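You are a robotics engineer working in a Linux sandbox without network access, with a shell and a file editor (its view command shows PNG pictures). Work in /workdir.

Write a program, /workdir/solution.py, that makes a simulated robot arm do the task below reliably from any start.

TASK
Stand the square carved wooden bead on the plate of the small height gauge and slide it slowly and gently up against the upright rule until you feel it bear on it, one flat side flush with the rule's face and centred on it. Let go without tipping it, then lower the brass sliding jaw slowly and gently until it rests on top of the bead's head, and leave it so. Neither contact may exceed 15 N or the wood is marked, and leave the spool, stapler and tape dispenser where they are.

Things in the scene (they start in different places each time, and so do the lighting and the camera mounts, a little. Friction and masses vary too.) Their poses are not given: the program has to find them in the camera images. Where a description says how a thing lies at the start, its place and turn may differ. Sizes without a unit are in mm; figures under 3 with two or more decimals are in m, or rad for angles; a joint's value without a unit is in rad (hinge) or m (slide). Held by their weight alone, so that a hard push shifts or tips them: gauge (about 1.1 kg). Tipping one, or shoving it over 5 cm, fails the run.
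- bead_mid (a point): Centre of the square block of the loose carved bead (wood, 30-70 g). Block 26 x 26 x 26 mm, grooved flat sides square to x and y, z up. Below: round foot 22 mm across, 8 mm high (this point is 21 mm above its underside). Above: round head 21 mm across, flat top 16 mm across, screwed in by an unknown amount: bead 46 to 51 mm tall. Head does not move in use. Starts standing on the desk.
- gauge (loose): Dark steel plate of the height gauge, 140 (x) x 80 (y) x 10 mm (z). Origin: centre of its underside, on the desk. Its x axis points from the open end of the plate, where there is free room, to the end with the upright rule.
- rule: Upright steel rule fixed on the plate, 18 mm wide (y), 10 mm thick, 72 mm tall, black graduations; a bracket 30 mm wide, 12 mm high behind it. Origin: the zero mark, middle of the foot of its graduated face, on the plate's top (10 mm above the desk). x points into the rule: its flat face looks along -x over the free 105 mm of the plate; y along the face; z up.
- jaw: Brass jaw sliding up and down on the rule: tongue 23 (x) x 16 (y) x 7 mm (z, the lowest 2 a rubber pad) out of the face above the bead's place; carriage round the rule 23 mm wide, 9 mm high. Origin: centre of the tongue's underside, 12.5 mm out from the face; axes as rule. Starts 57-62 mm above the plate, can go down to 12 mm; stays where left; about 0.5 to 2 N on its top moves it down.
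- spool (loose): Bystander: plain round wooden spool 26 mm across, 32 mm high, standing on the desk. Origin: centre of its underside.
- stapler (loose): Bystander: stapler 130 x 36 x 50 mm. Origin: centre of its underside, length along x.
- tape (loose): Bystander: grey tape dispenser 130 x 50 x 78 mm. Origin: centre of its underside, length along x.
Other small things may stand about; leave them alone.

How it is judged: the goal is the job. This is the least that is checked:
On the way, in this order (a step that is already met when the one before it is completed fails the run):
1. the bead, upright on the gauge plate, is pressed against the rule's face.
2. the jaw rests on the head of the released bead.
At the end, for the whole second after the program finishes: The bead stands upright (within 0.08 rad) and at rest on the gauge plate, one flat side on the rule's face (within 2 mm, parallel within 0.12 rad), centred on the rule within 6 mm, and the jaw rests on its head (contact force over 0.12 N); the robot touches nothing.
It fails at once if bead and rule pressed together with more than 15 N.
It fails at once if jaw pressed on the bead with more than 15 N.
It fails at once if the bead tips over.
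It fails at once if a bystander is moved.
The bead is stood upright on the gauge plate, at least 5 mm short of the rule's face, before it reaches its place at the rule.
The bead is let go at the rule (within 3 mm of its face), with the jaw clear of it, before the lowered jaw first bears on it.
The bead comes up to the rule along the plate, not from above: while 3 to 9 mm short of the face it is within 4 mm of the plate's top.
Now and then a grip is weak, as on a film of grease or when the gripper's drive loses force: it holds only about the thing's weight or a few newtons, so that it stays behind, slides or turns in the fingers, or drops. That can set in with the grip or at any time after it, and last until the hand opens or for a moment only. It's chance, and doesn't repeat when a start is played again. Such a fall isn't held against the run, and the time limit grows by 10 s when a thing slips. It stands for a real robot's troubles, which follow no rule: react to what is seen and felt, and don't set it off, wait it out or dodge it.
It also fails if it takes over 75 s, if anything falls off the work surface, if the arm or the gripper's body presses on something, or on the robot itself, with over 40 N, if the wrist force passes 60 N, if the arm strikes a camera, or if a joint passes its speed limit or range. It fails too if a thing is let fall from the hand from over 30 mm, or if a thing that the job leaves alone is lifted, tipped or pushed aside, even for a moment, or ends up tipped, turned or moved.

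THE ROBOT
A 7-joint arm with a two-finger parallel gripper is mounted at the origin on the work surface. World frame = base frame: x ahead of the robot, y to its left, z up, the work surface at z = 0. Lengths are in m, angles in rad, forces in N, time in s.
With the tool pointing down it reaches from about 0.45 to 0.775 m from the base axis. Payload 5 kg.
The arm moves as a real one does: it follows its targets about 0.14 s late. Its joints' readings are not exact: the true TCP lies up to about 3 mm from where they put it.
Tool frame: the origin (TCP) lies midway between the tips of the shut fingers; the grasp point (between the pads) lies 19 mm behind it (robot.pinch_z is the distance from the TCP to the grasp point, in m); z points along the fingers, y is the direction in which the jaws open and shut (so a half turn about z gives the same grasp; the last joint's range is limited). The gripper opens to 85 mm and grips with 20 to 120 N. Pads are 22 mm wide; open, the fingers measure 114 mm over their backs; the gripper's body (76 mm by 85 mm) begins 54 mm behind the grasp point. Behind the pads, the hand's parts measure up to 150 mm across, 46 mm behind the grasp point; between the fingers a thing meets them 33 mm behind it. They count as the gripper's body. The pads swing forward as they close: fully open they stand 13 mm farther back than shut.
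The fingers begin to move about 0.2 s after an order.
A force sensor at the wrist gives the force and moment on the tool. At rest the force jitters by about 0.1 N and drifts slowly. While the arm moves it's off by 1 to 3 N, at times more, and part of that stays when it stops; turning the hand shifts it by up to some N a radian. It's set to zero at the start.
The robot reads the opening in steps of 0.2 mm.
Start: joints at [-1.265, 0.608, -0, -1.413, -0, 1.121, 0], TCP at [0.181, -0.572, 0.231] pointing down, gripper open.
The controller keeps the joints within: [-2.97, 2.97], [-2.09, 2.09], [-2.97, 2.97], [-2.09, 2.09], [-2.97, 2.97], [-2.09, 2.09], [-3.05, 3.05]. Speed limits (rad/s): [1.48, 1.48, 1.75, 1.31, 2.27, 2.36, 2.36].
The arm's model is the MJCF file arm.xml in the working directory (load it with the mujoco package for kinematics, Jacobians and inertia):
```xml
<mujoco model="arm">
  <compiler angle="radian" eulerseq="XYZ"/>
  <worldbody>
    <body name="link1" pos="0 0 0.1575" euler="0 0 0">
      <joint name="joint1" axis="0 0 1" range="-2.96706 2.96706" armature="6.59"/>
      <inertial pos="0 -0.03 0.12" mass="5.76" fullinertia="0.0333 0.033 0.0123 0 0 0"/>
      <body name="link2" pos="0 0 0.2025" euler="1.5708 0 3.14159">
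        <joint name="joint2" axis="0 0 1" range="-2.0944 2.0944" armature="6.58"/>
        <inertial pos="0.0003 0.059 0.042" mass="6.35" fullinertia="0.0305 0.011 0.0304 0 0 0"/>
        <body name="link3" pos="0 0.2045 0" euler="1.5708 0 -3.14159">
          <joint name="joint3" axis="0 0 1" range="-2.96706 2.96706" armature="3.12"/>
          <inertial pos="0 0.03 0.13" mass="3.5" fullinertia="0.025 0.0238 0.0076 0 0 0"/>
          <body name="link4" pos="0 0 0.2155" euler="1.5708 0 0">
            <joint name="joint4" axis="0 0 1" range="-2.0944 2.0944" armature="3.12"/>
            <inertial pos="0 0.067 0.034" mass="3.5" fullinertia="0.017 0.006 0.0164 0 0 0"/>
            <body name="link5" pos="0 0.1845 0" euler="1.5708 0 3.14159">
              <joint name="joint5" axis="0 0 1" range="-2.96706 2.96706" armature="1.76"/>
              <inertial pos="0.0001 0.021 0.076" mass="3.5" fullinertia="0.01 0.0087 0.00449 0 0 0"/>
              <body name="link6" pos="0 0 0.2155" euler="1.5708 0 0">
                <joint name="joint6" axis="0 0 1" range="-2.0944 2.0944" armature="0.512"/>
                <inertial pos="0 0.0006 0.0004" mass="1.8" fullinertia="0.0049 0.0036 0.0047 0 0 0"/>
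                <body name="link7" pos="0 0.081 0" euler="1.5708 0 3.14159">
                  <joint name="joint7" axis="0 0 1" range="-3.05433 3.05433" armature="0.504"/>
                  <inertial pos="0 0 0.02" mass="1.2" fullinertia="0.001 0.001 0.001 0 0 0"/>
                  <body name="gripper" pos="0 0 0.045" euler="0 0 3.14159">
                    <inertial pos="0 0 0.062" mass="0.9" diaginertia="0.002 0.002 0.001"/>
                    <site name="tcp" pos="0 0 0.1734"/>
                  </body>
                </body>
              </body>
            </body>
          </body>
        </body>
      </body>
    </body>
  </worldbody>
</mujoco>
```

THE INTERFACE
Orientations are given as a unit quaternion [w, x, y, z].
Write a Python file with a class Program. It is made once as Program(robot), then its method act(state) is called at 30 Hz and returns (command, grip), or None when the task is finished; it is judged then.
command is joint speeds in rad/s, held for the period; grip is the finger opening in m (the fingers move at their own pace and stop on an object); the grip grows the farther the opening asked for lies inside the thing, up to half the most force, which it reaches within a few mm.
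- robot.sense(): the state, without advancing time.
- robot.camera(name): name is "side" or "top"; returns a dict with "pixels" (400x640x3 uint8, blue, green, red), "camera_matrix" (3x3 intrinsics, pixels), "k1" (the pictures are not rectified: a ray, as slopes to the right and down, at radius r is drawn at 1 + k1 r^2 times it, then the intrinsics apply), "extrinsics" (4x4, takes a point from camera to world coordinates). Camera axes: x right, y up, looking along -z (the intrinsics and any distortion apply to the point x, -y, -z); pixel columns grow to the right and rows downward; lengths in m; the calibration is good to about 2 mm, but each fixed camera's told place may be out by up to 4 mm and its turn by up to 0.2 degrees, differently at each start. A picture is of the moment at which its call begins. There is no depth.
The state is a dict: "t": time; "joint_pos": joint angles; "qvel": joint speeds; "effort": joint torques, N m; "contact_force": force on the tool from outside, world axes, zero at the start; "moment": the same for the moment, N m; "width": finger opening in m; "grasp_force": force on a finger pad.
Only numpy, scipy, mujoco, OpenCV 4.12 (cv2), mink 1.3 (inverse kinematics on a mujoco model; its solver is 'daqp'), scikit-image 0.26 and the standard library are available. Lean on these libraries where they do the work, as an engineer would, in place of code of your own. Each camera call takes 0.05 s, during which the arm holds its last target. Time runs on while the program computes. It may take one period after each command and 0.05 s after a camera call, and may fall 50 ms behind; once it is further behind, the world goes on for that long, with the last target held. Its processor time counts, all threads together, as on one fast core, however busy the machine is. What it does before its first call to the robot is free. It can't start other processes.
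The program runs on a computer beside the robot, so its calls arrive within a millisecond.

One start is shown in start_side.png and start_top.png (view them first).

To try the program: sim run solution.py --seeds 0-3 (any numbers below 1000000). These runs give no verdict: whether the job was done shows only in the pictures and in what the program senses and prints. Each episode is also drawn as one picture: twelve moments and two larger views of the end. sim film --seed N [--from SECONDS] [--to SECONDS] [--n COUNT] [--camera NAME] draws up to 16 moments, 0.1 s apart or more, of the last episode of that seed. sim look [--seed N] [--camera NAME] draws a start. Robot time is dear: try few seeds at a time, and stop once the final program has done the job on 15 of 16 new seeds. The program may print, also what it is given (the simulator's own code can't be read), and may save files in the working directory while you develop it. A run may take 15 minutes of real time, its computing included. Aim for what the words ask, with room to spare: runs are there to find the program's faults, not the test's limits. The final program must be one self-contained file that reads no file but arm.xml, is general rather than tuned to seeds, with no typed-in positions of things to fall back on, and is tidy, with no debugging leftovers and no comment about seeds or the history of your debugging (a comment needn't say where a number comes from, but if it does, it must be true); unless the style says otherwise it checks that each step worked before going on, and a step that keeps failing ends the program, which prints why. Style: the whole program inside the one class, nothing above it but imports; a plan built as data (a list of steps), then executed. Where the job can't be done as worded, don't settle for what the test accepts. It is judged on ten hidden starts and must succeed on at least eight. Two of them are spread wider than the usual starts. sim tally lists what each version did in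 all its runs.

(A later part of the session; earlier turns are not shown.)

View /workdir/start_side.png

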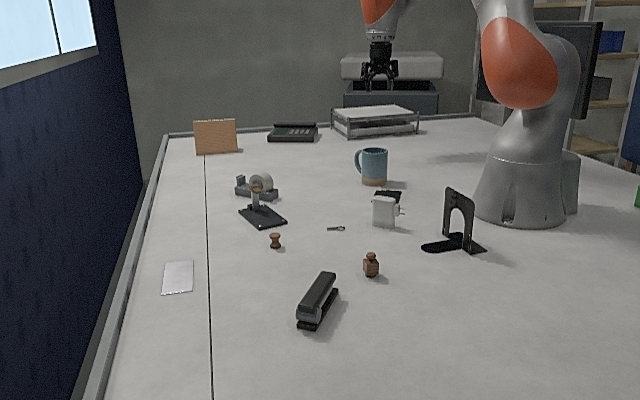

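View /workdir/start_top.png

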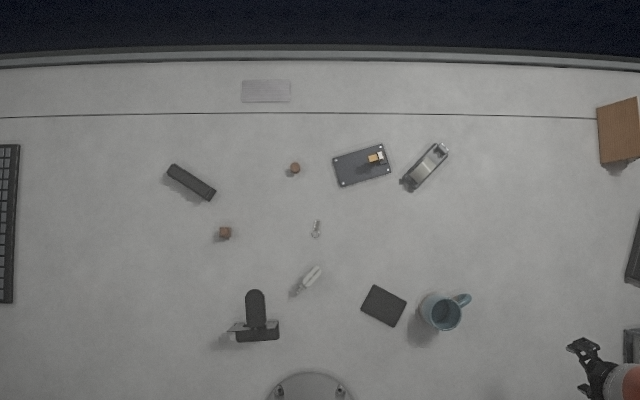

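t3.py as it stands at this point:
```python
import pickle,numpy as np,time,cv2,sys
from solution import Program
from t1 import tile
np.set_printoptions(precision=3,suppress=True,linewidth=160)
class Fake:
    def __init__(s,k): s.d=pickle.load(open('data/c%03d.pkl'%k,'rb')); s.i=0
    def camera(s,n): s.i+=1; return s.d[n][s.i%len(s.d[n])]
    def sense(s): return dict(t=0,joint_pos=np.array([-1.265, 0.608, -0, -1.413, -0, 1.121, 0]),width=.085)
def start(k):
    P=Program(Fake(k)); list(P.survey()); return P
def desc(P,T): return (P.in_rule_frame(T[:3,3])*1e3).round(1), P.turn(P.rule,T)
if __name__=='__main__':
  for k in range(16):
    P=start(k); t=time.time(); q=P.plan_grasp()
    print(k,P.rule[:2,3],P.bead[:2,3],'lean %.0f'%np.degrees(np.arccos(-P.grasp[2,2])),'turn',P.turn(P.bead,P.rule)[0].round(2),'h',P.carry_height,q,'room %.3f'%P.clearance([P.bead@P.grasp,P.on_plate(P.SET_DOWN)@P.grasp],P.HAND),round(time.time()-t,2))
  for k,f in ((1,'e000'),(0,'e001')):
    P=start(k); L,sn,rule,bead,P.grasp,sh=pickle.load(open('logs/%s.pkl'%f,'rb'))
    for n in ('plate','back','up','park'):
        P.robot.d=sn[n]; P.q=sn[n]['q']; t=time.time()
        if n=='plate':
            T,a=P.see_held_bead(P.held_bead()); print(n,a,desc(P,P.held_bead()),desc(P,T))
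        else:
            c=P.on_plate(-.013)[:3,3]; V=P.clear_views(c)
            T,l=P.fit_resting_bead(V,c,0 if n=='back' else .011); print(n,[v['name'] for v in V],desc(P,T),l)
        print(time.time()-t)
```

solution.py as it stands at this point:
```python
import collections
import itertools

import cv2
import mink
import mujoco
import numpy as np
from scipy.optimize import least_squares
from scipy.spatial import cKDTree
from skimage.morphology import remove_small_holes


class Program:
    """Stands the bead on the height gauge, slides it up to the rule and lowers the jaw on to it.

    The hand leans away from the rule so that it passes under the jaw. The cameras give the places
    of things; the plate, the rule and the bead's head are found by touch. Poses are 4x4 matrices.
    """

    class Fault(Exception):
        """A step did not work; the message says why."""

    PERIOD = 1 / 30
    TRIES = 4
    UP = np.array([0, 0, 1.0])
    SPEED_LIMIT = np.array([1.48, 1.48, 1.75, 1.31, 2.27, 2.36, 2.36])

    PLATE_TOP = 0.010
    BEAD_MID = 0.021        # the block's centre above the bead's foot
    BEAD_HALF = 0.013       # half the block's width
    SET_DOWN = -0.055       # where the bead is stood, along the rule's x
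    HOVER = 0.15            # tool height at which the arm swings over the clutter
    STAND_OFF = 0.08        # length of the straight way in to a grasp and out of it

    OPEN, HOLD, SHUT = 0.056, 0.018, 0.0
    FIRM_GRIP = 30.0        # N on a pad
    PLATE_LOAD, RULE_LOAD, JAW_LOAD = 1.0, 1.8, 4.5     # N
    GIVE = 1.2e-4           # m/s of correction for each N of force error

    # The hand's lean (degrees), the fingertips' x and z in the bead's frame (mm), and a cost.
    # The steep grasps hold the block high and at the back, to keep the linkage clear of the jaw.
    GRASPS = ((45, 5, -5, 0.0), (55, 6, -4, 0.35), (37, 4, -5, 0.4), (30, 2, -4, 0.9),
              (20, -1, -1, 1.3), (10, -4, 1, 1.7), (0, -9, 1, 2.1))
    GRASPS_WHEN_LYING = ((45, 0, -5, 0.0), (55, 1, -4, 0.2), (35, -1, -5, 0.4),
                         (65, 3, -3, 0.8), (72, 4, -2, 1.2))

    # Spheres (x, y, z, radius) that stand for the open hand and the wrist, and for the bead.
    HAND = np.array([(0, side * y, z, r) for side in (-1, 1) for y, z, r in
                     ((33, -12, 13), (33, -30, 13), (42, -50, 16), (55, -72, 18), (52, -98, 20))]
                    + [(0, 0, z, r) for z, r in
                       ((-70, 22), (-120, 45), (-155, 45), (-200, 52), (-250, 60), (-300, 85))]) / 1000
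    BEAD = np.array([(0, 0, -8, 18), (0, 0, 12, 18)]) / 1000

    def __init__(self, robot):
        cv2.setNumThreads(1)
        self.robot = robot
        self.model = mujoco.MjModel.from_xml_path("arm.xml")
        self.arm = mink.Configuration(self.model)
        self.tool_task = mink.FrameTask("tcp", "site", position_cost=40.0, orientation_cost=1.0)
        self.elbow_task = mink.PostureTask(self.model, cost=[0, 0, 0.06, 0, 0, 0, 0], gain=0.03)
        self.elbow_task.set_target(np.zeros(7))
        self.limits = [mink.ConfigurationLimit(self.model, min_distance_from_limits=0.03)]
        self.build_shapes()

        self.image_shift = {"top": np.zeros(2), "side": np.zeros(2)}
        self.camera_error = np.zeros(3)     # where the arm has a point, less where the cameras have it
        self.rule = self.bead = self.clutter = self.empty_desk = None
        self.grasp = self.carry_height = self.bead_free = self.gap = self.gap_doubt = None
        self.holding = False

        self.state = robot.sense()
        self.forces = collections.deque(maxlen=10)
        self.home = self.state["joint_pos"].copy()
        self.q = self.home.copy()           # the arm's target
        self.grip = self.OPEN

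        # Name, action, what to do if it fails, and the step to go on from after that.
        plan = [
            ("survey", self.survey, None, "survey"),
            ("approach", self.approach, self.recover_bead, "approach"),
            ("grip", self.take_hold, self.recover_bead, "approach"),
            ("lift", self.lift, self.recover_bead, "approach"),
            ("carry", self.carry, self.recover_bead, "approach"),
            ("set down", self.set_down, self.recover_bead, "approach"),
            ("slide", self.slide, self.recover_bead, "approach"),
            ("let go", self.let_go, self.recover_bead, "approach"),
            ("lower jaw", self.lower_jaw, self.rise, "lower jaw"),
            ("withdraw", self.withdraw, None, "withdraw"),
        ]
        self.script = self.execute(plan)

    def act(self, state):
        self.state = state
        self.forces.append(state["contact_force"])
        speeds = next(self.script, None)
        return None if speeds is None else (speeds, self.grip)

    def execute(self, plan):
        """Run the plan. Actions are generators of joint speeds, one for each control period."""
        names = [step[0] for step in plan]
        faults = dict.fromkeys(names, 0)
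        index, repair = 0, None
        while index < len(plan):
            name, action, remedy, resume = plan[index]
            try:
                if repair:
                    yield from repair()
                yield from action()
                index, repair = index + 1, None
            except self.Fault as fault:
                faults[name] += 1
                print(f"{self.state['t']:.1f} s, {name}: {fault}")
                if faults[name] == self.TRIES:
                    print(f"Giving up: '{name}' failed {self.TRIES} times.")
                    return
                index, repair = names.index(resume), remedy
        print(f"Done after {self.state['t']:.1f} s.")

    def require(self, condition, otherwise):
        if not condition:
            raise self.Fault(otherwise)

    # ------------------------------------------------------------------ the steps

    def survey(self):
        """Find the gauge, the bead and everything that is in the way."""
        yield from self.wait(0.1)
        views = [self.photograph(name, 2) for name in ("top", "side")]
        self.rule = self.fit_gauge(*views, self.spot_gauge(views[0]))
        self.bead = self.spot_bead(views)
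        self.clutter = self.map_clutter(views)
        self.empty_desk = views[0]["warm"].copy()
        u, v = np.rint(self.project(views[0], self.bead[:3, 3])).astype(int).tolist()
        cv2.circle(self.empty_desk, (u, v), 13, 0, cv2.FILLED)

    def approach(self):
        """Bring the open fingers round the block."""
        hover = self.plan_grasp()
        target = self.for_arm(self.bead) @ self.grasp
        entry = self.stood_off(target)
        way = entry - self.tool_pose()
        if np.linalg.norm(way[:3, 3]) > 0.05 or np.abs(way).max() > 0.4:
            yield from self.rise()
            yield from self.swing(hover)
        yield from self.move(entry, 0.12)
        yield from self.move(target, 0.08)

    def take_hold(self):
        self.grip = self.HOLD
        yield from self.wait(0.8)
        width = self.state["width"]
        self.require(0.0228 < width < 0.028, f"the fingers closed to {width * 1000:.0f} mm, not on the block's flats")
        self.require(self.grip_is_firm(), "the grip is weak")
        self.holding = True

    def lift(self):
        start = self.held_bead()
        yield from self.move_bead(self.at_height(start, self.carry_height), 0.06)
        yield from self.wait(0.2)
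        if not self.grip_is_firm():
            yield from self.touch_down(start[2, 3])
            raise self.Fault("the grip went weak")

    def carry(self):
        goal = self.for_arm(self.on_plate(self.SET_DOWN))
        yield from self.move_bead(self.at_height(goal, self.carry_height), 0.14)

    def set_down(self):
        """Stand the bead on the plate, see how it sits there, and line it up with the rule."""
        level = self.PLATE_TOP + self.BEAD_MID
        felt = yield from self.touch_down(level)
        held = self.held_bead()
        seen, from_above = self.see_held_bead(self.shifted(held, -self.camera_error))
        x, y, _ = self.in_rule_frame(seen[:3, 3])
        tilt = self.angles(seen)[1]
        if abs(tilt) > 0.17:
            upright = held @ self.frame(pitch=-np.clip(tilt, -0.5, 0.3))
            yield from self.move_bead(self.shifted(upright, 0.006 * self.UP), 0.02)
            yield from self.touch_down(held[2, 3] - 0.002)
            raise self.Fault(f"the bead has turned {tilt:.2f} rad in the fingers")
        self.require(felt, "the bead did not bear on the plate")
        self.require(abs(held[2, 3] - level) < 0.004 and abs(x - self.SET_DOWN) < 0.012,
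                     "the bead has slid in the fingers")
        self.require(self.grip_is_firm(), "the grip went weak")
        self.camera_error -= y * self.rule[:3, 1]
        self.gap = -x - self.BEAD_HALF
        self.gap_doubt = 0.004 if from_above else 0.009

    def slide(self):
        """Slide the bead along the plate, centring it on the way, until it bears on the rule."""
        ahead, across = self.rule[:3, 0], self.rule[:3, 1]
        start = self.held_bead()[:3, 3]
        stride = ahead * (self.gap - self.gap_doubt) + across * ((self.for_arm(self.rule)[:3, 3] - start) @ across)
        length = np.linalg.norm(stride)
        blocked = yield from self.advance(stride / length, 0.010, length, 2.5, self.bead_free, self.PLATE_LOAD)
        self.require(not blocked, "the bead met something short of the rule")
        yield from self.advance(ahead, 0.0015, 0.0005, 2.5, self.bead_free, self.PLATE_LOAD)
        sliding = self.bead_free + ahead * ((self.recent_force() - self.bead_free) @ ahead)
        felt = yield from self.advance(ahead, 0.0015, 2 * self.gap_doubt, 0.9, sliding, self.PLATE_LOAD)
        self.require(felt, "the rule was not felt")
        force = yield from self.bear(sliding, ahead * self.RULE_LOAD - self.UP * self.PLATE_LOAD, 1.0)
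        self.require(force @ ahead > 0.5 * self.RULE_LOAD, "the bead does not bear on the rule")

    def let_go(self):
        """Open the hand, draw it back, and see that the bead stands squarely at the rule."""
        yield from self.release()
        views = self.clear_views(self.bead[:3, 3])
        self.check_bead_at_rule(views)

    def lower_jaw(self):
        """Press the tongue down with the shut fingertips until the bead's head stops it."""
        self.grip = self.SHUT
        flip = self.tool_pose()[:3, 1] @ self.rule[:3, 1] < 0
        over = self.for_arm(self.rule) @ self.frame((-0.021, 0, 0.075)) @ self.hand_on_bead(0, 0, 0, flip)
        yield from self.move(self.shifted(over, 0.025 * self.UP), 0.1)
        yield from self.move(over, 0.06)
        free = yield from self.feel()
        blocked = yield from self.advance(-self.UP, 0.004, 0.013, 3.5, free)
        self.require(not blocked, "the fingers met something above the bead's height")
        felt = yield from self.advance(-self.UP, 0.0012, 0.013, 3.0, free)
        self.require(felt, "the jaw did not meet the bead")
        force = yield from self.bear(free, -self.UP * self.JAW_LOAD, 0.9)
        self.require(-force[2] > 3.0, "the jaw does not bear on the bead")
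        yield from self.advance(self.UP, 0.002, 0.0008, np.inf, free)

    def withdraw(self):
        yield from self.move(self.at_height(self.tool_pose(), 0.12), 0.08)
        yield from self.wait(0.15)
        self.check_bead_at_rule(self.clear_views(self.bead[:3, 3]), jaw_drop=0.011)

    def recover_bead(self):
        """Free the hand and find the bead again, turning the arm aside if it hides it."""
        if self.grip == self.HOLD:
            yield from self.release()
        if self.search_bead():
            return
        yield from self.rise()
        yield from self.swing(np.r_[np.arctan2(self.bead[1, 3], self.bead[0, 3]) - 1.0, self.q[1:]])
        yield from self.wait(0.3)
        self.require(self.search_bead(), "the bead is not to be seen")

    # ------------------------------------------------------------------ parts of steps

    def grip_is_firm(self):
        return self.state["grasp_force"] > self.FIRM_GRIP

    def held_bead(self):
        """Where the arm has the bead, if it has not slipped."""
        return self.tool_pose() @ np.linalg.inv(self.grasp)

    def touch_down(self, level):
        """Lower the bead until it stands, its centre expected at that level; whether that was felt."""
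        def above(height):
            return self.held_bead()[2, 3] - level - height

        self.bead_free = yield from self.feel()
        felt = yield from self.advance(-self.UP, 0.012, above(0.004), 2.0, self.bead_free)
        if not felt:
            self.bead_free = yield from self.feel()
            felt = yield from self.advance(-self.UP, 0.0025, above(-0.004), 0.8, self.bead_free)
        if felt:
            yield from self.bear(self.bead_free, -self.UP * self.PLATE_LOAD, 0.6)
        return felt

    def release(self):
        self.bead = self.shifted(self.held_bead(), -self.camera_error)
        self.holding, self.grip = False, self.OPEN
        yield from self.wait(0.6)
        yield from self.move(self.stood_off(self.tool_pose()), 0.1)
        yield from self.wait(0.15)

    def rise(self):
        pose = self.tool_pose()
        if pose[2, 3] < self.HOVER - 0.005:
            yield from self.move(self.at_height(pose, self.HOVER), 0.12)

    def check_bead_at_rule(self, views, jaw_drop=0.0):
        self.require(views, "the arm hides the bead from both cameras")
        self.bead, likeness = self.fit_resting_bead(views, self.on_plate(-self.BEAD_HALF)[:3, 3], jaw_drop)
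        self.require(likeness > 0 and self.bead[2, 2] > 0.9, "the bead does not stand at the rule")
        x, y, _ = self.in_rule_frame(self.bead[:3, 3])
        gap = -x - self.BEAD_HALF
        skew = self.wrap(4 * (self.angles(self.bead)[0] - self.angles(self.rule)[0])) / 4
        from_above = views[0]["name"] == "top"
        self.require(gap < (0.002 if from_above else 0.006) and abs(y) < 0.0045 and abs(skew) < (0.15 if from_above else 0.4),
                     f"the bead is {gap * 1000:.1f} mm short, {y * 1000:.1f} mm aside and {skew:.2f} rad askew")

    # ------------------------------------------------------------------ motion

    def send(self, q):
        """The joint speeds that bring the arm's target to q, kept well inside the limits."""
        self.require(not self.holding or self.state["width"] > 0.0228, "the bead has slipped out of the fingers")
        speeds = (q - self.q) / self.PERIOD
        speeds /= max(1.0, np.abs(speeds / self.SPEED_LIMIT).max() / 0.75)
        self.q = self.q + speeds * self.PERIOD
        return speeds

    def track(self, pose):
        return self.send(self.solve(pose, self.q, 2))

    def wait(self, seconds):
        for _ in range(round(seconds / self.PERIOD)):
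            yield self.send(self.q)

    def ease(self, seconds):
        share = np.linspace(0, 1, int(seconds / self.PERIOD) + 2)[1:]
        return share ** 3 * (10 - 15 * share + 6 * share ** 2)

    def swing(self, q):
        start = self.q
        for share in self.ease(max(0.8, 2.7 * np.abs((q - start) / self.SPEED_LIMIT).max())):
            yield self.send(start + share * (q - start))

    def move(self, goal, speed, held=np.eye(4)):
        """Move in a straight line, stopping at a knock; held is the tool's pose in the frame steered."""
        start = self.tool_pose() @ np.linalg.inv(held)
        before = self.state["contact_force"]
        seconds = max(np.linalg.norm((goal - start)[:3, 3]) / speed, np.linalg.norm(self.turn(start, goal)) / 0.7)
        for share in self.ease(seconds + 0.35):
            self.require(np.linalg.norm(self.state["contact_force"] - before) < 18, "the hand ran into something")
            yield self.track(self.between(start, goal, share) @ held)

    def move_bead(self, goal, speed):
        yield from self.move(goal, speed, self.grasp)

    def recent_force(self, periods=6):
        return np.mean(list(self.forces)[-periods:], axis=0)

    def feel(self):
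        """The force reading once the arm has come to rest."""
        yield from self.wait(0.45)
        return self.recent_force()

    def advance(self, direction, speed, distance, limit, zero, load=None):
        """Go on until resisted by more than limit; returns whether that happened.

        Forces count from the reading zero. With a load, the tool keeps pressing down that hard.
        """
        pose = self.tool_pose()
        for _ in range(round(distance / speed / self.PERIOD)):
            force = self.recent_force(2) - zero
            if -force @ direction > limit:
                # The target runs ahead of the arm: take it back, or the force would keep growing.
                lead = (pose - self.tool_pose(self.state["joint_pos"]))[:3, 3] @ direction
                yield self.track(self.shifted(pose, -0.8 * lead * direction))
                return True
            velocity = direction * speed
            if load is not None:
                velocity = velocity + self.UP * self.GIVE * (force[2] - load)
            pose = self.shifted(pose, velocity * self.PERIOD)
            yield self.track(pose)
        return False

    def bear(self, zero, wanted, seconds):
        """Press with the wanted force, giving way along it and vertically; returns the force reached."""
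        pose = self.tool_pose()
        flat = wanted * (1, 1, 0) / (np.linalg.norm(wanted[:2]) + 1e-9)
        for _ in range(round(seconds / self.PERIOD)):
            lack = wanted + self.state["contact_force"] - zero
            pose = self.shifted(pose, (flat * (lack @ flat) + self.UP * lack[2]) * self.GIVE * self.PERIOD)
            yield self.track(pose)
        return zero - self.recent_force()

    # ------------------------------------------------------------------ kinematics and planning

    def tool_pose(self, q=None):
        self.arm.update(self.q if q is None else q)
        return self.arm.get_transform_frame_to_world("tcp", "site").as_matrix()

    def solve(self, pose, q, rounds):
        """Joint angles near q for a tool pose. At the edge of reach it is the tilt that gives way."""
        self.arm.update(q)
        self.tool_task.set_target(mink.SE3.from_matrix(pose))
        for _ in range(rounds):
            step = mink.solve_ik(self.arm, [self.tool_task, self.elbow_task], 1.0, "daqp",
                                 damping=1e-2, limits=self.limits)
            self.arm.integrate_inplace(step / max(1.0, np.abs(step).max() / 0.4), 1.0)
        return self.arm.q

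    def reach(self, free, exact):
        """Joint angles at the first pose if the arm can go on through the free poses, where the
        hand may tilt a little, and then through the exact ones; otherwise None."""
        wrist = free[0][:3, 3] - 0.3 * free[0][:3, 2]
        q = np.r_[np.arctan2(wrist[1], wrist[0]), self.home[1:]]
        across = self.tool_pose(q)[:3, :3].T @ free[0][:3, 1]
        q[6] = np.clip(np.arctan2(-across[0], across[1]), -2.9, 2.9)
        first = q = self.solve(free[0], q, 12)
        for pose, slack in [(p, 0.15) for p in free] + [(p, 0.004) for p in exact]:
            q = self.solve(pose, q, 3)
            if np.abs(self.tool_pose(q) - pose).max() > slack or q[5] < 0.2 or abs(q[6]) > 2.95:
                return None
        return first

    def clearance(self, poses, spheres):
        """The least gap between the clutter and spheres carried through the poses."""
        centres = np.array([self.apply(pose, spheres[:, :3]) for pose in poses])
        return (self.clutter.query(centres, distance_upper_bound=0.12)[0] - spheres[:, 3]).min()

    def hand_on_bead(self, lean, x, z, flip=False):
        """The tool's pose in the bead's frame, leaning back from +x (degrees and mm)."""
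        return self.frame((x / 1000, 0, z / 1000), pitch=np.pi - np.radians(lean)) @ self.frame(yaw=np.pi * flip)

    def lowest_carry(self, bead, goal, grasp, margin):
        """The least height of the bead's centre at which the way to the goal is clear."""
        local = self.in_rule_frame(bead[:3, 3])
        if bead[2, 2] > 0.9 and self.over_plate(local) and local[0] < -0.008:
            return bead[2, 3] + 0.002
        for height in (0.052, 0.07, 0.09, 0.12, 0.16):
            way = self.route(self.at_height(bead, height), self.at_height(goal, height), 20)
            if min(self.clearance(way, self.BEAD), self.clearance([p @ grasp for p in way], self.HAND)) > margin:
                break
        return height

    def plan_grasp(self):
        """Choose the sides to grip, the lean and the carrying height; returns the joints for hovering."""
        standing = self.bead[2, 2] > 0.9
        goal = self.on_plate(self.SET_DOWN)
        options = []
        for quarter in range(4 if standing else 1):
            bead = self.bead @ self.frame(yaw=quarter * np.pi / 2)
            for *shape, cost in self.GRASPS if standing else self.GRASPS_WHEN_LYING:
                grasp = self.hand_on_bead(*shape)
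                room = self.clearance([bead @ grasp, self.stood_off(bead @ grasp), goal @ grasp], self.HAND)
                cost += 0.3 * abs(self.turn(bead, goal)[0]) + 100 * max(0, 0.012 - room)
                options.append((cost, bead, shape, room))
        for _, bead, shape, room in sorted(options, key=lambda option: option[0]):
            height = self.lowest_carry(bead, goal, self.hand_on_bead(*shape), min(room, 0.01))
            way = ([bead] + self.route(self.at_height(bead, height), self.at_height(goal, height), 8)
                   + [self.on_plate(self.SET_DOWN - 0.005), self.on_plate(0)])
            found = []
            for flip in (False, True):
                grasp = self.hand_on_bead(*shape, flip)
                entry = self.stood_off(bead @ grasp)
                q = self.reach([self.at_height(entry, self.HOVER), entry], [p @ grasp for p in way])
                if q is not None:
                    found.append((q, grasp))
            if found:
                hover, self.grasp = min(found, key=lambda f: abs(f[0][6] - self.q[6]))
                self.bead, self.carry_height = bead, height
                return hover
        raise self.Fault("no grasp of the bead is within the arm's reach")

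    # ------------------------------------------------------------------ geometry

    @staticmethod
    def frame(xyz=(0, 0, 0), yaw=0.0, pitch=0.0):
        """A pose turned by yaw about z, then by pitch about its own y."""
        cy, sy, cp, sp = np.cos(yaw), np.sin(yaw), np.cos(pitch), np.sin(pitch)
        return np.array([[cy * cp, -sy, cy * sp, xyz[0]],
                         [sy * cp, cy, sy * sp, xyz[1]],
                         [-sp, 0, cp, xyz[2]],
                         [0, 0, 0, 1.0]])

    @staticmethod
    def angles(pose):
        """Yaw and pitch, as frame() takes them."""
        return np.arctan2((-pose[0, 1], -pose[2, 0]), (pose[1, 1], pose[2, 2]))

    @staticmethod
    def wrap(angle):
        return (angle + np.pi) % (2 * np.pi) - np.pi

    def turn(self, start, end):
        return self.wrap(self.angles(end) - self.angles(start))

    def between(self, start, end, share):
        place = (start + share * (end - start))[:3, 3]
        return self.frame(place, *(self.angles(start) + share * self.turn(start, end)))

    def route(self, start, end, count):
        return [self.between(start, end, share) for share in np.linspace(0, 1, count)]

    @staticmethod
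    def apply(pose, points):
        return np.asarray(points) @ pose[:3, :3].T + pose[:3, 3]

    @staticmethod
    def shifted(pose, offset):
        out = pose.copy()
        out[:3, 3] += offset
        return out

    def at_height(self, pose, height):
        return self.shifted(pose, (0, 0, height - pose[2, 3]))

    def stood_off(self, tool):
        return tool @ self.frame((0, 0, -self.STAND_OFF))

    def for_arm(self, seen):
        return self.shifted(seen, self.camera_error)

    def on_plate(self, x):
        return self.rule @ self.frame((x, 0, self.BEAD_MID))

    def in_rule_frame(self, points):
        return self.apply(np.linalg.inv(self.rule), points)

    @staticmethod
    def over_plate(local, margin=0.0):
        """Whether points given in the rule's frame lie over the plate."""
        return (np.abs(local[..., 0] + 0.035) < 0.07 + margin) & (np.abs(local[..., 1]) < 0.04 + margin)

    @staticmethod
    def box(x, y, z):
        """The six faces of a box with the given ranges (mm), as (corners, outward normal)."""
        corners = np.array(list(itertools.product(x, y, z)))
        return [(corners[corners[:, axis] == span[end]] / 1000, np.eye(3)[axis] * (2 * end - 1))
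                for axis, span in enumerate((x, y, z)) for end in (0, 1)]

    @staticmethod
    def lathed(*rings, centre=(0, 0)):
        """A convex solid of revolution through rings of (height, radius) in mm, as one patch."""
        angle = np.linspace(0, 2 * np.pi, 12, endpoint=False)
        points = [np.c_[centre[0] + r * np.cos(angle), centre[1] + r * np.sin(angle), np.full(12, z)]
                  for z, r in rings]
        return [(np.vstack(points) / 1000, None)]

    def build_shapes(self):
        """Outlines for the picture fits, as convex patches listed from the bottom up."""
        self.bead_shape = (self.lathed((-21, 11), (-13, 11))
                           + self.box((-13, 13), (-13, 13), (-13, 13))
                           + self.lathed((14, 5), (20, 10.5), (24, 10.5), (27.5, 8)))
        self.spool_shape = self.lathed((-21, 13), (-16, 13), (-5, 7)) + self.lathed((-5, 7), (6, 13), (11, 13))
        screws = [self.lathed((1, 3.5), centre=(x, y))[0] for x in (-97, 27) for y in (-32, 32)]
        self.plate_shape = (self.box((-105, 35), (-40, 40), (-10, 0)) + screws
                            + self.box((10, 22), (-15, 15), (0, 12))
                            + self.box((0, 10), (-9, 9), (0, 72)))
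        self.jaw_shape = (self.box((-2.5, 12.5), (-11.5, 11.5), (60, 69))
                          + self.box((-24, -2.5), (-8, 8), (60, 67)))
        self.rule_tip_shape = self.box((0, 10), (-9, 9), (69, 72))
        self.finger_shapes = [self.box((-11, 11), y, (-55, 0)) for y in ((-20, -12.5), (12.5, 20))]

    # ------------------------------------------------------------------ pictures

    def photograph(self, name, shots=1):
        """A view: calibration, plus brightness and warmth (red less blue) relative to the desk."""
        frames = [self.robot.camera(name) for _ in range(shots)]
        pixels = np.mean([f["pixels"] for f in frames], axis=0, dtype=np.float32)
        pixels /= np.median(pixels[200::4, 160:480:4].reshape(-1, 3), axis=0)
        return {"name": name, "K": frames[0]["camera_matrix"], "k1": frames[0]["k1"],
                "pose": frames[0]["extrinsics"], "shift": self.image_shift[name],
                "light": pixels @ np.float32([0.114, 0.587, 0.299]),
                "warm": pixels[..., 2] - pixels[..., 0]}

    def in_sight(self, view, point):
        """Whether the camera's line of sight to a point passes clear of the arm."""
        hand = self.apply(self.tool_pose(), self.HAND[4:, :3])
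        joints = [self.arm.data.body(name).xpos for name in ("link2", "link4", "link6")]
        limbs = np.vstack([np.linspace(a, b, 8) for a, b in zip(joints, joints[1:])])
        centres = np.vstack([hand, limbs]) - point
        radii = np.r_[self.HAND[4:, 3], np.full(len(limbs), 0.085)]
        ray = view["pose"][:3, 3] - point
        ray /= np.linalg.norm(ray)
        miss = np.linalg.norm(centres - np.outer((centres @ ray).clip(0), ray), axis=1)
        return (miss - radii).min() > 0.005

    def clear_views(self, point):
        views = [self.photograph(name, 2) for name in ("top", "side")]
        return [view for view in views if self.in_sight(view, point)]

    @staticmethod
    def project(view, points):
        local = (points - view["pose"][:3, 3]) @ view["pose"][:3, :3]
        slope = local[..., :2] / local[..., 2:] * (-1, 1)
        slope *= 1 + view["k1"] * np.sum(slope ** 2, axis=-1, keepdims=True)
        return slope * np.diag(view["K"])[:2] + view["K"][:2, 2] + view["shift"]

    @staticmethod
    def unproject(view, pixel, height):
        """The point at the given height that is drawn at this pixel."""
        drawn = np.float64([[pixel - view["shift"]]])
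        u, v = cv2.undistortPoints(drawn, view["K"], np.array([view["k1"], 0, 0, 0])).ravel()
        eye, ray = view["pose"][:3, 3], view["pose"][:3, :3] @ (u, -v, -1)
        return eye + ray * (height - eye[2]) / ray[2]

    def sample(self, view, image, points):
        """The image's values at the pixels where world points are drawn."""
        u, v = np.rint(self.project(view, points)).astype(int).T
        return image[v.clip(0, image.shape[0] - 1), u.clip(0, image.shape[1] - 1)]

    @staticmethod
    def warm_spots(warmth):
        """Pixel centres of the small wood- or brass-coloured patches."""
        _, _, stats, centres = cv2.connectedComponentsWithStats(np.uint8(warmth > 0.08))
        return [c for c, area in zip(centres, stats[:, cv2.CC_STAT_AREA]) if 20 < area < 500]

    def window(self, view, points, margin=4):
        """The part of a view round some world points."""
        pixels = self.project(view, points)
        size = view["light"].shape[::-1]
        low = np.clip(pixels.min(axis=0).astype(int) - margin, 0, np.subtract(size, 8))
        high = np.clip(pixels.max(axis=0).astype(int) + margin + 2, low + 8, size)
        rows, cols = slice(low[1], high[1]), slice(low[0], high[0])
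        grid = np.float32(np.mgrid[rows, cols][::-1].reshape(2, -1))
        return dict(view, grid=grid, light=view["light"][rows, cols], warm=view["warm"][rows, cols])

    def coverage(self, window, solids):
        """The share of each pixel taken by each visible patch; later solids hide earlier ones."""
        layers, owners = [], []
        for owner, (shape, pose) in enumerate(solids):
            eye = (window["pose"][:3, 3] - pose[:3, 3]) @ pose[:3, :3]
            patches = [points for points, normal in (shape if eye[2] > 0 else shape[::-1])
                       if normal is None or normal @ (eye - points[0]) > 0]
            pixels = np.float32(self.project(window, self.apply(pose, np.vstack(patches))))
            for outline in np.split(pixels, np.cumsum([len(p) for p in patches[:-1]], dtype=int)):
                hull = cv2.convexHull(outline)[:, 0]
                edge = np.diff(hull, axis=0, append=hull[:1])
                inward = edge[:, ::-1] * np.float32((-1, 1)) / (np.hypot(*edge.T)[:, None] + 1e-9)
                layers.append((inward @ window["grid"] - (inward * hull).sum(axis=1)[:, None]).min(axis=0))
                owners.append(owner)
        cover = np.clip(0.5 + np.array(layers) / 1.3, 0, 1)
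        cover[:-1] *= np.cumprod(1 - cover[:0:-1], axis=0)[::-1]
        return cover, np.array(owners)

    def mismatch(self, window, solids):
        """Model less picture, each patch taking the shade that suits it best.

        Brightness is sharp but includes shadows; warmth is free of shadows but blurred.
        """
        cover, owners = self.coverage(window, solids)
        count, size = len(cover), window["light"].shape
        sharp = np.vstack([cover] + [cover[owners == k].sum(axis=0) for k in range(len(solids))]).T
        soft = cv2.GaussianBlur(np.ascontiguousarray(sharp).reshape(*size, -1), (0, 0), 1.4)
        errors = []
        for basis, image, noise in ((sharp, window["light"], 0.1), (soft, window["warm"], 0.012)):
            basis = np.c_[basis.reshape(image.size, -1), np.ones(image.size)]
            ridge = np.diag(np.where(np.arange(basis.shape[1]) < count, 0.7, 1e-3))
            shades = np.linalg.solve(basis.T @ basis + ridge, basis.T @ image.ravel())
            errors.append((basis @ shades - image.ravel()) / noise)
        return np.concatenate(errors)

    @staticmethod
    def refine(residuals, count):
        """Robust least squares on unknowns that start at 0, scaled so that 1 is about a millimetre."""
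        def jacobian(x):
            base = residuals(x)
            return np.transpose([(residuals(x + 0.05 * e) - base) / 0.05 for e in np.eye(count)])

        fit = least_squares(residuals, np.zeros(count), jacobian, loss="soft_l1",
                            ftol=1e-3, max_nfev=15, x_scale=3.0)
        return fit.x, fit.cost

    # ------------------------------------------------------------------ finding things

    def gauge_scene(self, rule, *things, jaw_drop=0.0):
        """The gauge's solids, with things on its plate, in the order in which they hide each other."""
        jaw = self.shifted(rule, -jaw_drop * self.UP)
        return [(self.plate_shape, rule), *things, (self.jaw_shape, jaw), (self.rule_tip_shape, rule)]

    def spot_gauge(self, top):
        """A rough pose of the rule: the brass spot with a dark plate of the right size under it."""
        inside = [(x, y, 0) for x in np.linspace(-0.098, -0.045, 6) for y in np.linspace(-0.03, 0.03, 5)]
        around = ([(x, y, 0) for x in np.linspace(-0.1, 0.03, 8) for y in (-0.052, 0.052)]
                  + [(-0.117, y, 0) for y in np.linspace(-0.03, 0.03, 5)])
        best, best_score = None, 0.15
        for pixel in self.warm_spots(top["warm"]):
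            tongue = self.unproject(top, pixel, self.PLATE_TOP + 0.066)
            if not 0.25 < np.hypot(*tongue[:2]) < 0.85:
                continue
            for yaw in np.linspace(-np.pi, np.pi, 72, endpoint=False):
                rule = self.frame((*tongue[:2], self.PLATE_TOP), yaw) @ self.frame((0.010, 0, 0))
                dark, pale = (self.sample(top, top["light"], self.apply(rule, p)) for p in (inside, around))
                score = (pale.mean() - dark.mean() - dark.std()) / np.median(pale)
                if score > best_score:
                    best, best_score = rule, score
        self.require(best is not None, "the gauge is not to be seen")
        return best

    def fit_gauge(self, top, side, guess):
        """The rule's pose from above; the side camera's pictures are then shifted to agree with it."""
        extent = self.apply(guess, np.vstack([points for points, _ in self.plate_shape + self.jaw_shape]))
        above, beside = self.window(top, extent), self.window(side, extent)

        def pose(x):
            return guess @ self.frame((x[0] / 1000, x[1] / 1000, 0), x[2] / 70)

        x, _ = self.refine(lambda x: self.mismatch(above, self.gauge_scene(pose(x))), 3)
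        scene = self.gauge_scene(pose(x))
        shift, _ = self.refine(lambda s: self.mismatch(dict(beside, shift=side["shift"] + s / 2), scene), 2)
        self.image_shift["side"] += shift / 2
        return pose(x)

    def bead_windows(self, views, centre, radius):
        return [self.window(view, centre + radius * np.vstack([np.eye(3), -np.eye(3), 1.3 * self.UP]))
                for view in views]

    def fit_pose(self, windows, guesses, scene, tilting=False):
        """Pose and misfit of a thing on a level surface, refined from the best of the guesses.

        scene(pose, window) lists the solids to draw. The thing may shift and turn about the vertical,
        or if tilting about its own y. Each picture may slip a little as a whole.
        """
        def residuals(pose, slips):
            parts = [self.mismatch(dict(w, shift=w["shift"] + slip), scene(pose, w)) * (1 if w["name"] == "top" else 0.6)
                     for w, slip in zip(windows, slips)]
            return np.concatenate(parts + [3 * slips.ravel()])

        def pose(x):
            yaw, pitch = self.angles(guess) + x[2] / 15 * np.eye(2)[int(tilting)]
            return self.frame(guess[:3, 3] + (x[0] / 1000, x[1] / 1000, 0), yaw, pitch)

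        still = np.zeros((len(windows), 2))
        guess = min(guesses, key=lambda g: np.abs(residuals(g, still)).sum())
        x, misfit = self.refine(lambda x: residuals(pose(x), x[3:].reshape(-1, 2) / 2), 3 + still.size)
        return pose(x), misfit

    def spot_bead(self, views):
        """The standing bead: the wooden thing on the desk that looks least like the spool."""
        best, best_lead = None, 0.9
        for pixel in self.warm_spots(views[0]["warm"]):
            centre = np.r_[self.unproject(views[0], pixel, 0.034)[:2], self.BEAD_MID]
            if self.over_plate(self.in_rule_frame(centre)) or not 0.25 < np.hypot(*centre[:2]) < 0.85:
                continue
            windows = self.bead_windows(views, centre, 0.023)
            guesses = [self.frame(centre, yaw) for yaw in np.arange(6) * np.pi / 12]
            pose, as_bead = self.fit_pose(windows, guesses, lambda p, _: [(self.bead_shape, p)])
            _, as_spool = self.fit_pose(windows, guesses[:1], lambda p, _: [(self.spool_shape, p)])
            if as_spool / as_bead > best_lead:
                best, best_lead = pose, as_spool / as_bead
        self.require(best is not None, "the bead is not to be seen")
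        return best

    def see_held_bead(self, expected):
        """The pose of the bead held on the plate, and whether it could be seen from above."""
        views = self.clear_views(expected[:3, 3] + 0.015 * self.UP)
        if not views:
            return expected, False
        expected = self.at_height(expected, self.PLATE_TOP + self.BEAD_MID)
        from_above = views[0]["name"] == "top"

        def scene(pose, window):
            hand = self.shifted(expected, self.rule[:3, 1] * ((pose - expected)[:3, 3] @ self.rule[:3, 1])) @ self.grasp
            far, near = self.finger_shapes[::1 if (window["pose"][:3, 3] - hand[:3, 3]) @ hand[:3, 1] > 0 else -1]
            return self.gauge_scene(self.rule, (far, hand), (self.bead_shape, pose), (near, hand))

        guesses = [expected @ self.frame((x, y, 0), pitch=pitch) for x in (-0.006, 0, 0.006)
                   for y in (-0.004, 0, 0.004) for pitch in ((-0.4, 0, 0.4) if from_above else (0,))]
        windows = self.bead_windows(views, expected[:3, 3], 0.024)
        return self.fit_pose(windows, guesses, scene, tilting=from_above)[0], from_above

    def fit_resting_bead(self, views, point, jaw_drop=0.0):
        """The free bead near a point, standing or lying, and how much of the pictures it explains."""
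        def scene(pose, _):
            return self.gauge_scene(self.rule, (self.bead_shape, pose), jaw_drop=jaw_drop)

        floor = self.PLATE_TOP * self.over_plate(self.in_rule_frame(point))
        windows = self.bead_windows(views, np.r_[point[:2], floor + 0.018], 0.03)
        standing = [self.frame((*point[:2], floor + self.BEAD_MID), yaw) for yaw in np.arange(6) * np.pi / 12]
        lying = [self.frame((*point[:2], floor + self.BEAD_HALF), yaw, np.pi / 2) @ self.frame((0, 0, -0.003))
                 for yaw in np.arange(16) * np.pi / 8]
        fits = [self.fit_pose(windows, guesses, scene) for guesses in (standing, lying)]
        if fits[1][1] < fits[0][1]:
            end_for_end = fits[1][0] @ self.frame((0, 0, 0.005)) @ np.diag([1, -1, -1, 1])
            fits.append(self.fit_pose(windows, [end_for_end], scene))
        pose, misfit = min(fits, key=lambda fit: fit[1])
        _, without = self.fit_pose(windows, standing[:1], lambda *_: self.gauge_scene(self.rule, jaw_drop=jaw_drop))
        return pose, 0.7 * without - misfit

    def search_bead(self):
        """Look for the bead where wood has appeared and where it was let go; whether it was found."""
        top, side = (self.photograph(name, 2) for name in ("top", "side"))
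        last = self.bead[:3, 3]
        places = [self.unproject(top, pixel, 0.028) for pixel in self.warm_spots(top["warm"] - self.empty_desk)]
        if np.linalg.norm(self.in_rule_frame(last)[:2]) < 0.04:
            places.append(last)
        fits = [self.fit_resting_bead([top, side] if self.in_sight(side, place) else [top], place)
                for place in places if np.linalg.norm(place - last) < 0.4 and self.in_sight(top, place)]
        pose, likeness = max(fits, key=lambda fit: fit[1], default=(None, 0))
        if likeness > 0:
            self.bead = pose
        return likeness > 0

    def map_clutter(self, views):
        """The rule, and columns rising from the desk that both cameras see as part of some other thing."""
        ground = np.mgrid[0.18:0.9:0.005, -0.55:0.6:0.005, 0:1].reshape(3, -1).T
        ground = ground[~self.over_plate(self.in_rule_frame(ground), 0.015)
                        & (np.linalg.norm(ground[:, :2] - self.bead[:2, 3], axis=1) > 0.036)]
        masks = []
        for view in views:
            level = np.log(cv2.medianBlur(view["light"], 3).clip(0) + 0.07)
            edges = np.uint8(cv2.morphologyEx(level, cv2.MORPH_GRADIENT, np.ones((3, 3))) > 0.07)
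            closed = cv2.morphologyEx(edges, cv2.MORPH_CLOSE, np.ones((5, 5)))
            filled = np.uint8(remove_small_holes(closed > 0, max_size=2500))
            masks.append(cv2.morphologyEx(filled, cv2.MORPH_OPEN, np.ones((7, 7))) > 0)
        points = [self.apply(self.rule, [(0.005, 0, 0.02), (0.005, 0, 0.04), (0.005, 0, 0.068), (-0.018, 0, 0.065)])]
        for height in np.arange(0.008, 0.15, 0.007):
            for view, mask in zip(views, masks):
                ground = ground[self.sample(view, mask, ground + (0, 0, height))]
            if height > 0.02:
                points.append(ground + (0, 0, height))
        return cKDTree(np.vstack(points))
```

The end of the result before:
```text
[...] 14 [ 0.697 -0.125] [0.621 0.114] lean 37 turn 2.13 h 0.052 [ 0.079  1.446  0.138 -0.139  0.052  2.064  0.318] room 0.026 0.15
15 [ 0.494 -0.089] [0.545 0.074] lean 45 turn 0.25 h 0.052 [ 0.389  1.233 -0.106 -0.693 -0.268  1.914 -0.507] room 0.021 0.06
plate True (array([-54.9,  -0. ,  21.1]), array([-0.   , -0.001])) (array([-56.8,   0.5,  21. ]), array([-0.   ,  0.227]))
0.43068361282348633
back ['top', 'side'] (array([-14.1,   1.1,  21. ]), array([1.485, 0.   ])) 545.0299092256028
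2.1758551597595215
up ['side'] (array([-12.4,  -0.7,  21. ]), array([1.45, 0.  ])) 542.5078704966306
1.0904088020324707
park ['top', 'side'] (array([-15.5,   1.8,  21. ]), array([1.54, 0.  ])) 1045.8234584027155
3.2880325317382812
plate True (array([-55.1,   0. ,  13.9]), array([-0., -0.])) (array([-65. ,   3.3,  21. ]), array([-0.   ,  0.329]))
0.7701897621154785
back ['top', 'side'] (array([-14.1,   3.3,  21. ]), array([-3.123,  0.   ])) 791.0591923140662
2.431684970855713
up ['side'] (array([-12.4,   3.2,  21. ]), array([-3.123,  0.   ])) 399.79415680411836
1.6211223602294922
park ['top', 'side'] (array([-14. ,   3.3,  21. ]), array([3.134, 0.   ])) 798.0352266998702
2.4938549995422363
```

```bash
cd /workdir; python3 - <<'E'
s=open('solution.py').read()
a=s.index("    def fit_pose("); b=s.index("    def spot_bead(")
s=s[:a]+'''    def fit_pose(self, windows, guesses, scene, tilting=False):
        """Pose and misfit of a thing on a level surface, refined from the best of the guesses.

        scene(pose, window) lists the solids to draw. The thing may shift, and turn about the vertical
        or, if tilting, about its own y. A second picture counts for less and may slip a little.
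        """
        def residuals(pose, slip=np.zeros(2)):
            others = [0.6 * self.mismatch(dict(w, shift=w["shift"] + slip), scene(pose, w)) for w in windows[1:]]
            return np.concatenate([self.mismatch(windows[0], scene(pose, windows[0])), *others, slip])

        def pose(x):
            yaw, pitch = self.angles(guess) + x[2] / 15 * np.eye(2)[int(tilting)]
            return self.frame(guess[:3, 3] + (x[0] / 1000, x[1] / 1000, 0), yaw, pitch)

        guess = min(guesses, key=lambda g: np.abs(residuals(g)).sum()) if len(guesses) > 1 else guesses[0]
        x, misfit = self.refine(lambda x: residuals(pose(x), x[3:] / 2), 1 + 2 * len(windows))
        return pose(x), misfit

'''+s[b:]
s=s.replace('''    def stood_off(self, tool):
        return tool @ self.frame((0, 0, -self.STAND_OFF))
''','''    def stood_off(self, tool):
        """Where the way in to a grasp begins: above it, or back along the fingers if over the plate."""
        on_gauge = self.over_plate(self.in_rule_frame(tool[:3, 3]))
        return self.shifted(tool, self.STAND_OFF * (-tool[:3, 2] if on_gauge else self.UP))
''').replace("> slack or q[5] < 0.2 or","> slack or q[3] > -0.4 or q[5] < 0.2 or")
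open('solution.py','w').write(s)
E
cat > t4.py <<'E'
from t3 import *
import types
TT=[]
def spy(P):
    o=P.fit_pose
    def f(w,g,sc,tilting=False):
        r=o(w,g,sc,tilting); P.last.append((w,sc,r)); return r
    P.fit_pose=f; P.last=[]
def show(P,i=0):
    w,sc,r=P.last[i]; out=[]
    for x in w:
        so=sc(r[0],x)
        e=P.mismatch(x,so).reshape(2,*x['light'].shape)
        m=dict(x,light=x['light']+e[0]*.1,warm=x['warm']+e[1]*.012)
        out+=[tile(P,dict(x,light=x['light']*1.4),[s for s in so if s[0] is P.bead_shape]),tile(P,dict(x,light=x['light']*1.4),[]),tile(P,dict(m,light=m['light']*1.4),[])]
    out+=[np.zeros((300,300,3),np.uint8)]*(6-len(out)); P.last.clear()
    return np.hstack(out)
if __name__=='__main__':
  for k,f in ((1,'e000'),(0,'e001')):
    P=start(k); spy(P); L,sn,rule,bead,P.grasp,sh=pickle.load(open('logs/%s.pkl'%f,'rb'))
    for n in ('plate','back','park'):
        P.robot.d=sn[n]; P.q=sn[n]['q']; t=time.time()
        if n=='plate':
            T,a=P.see_held_bead(P.held_bead()); print(n,a,desc(P,P.held_bead()),desc(P,T))
        else:
            c=P.on_plate(-.013)[:3,3]; V=P.clear_views(c)
            T,l=P.fit_resting_bead(V,c,0 if n=='back' else .011); print(n,[v['name'] for v in V],desc(P,T),l,[round(x[2][1]) for x in P.last])
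        TT.append(show(P))
  cv2.imwrite('z.png',np.vstack(TT))
E
export OPENBLAS_NUM_THREADS=1; python3 t4.py
```

View /workdir/z.png

```text
plate True (array([-54.9,  -0. ,  21.1]), array([-0.   , -0.001])) (array([-57.4,   0.1,  21. ]), array([-0.   ,  0.227]))
back ['top', 'side'] (array([-12.8,   1. ,  21. ]), array([1.469, 0.   ])) 503.8305210376052 [1311, 1471, 2593]
park ['top', 'side'] (array([-14.3,   1.4,  21. ]), array([1.536, 0.   ])) 1084.0983280259609 [808, 1152, 2703]
plate True (array([-55.1,   0. ,  13.9]), array([-0., -0.])) (array([-65. ,   2.3,  21. ]), array([-0.   ,  0.328]))
back ['top', 'side'] (array([-13.6,   3.6,  21. ]), array([-3.117,  0.   ])) 827.7393751234958 [1300, 1601, 3039]
park ['top', 'side'] (array([-13.8,   3. ,  21. ]), array([3.13, 0.  ])) 859.1875413221048 [858, 1077, 2454]
```

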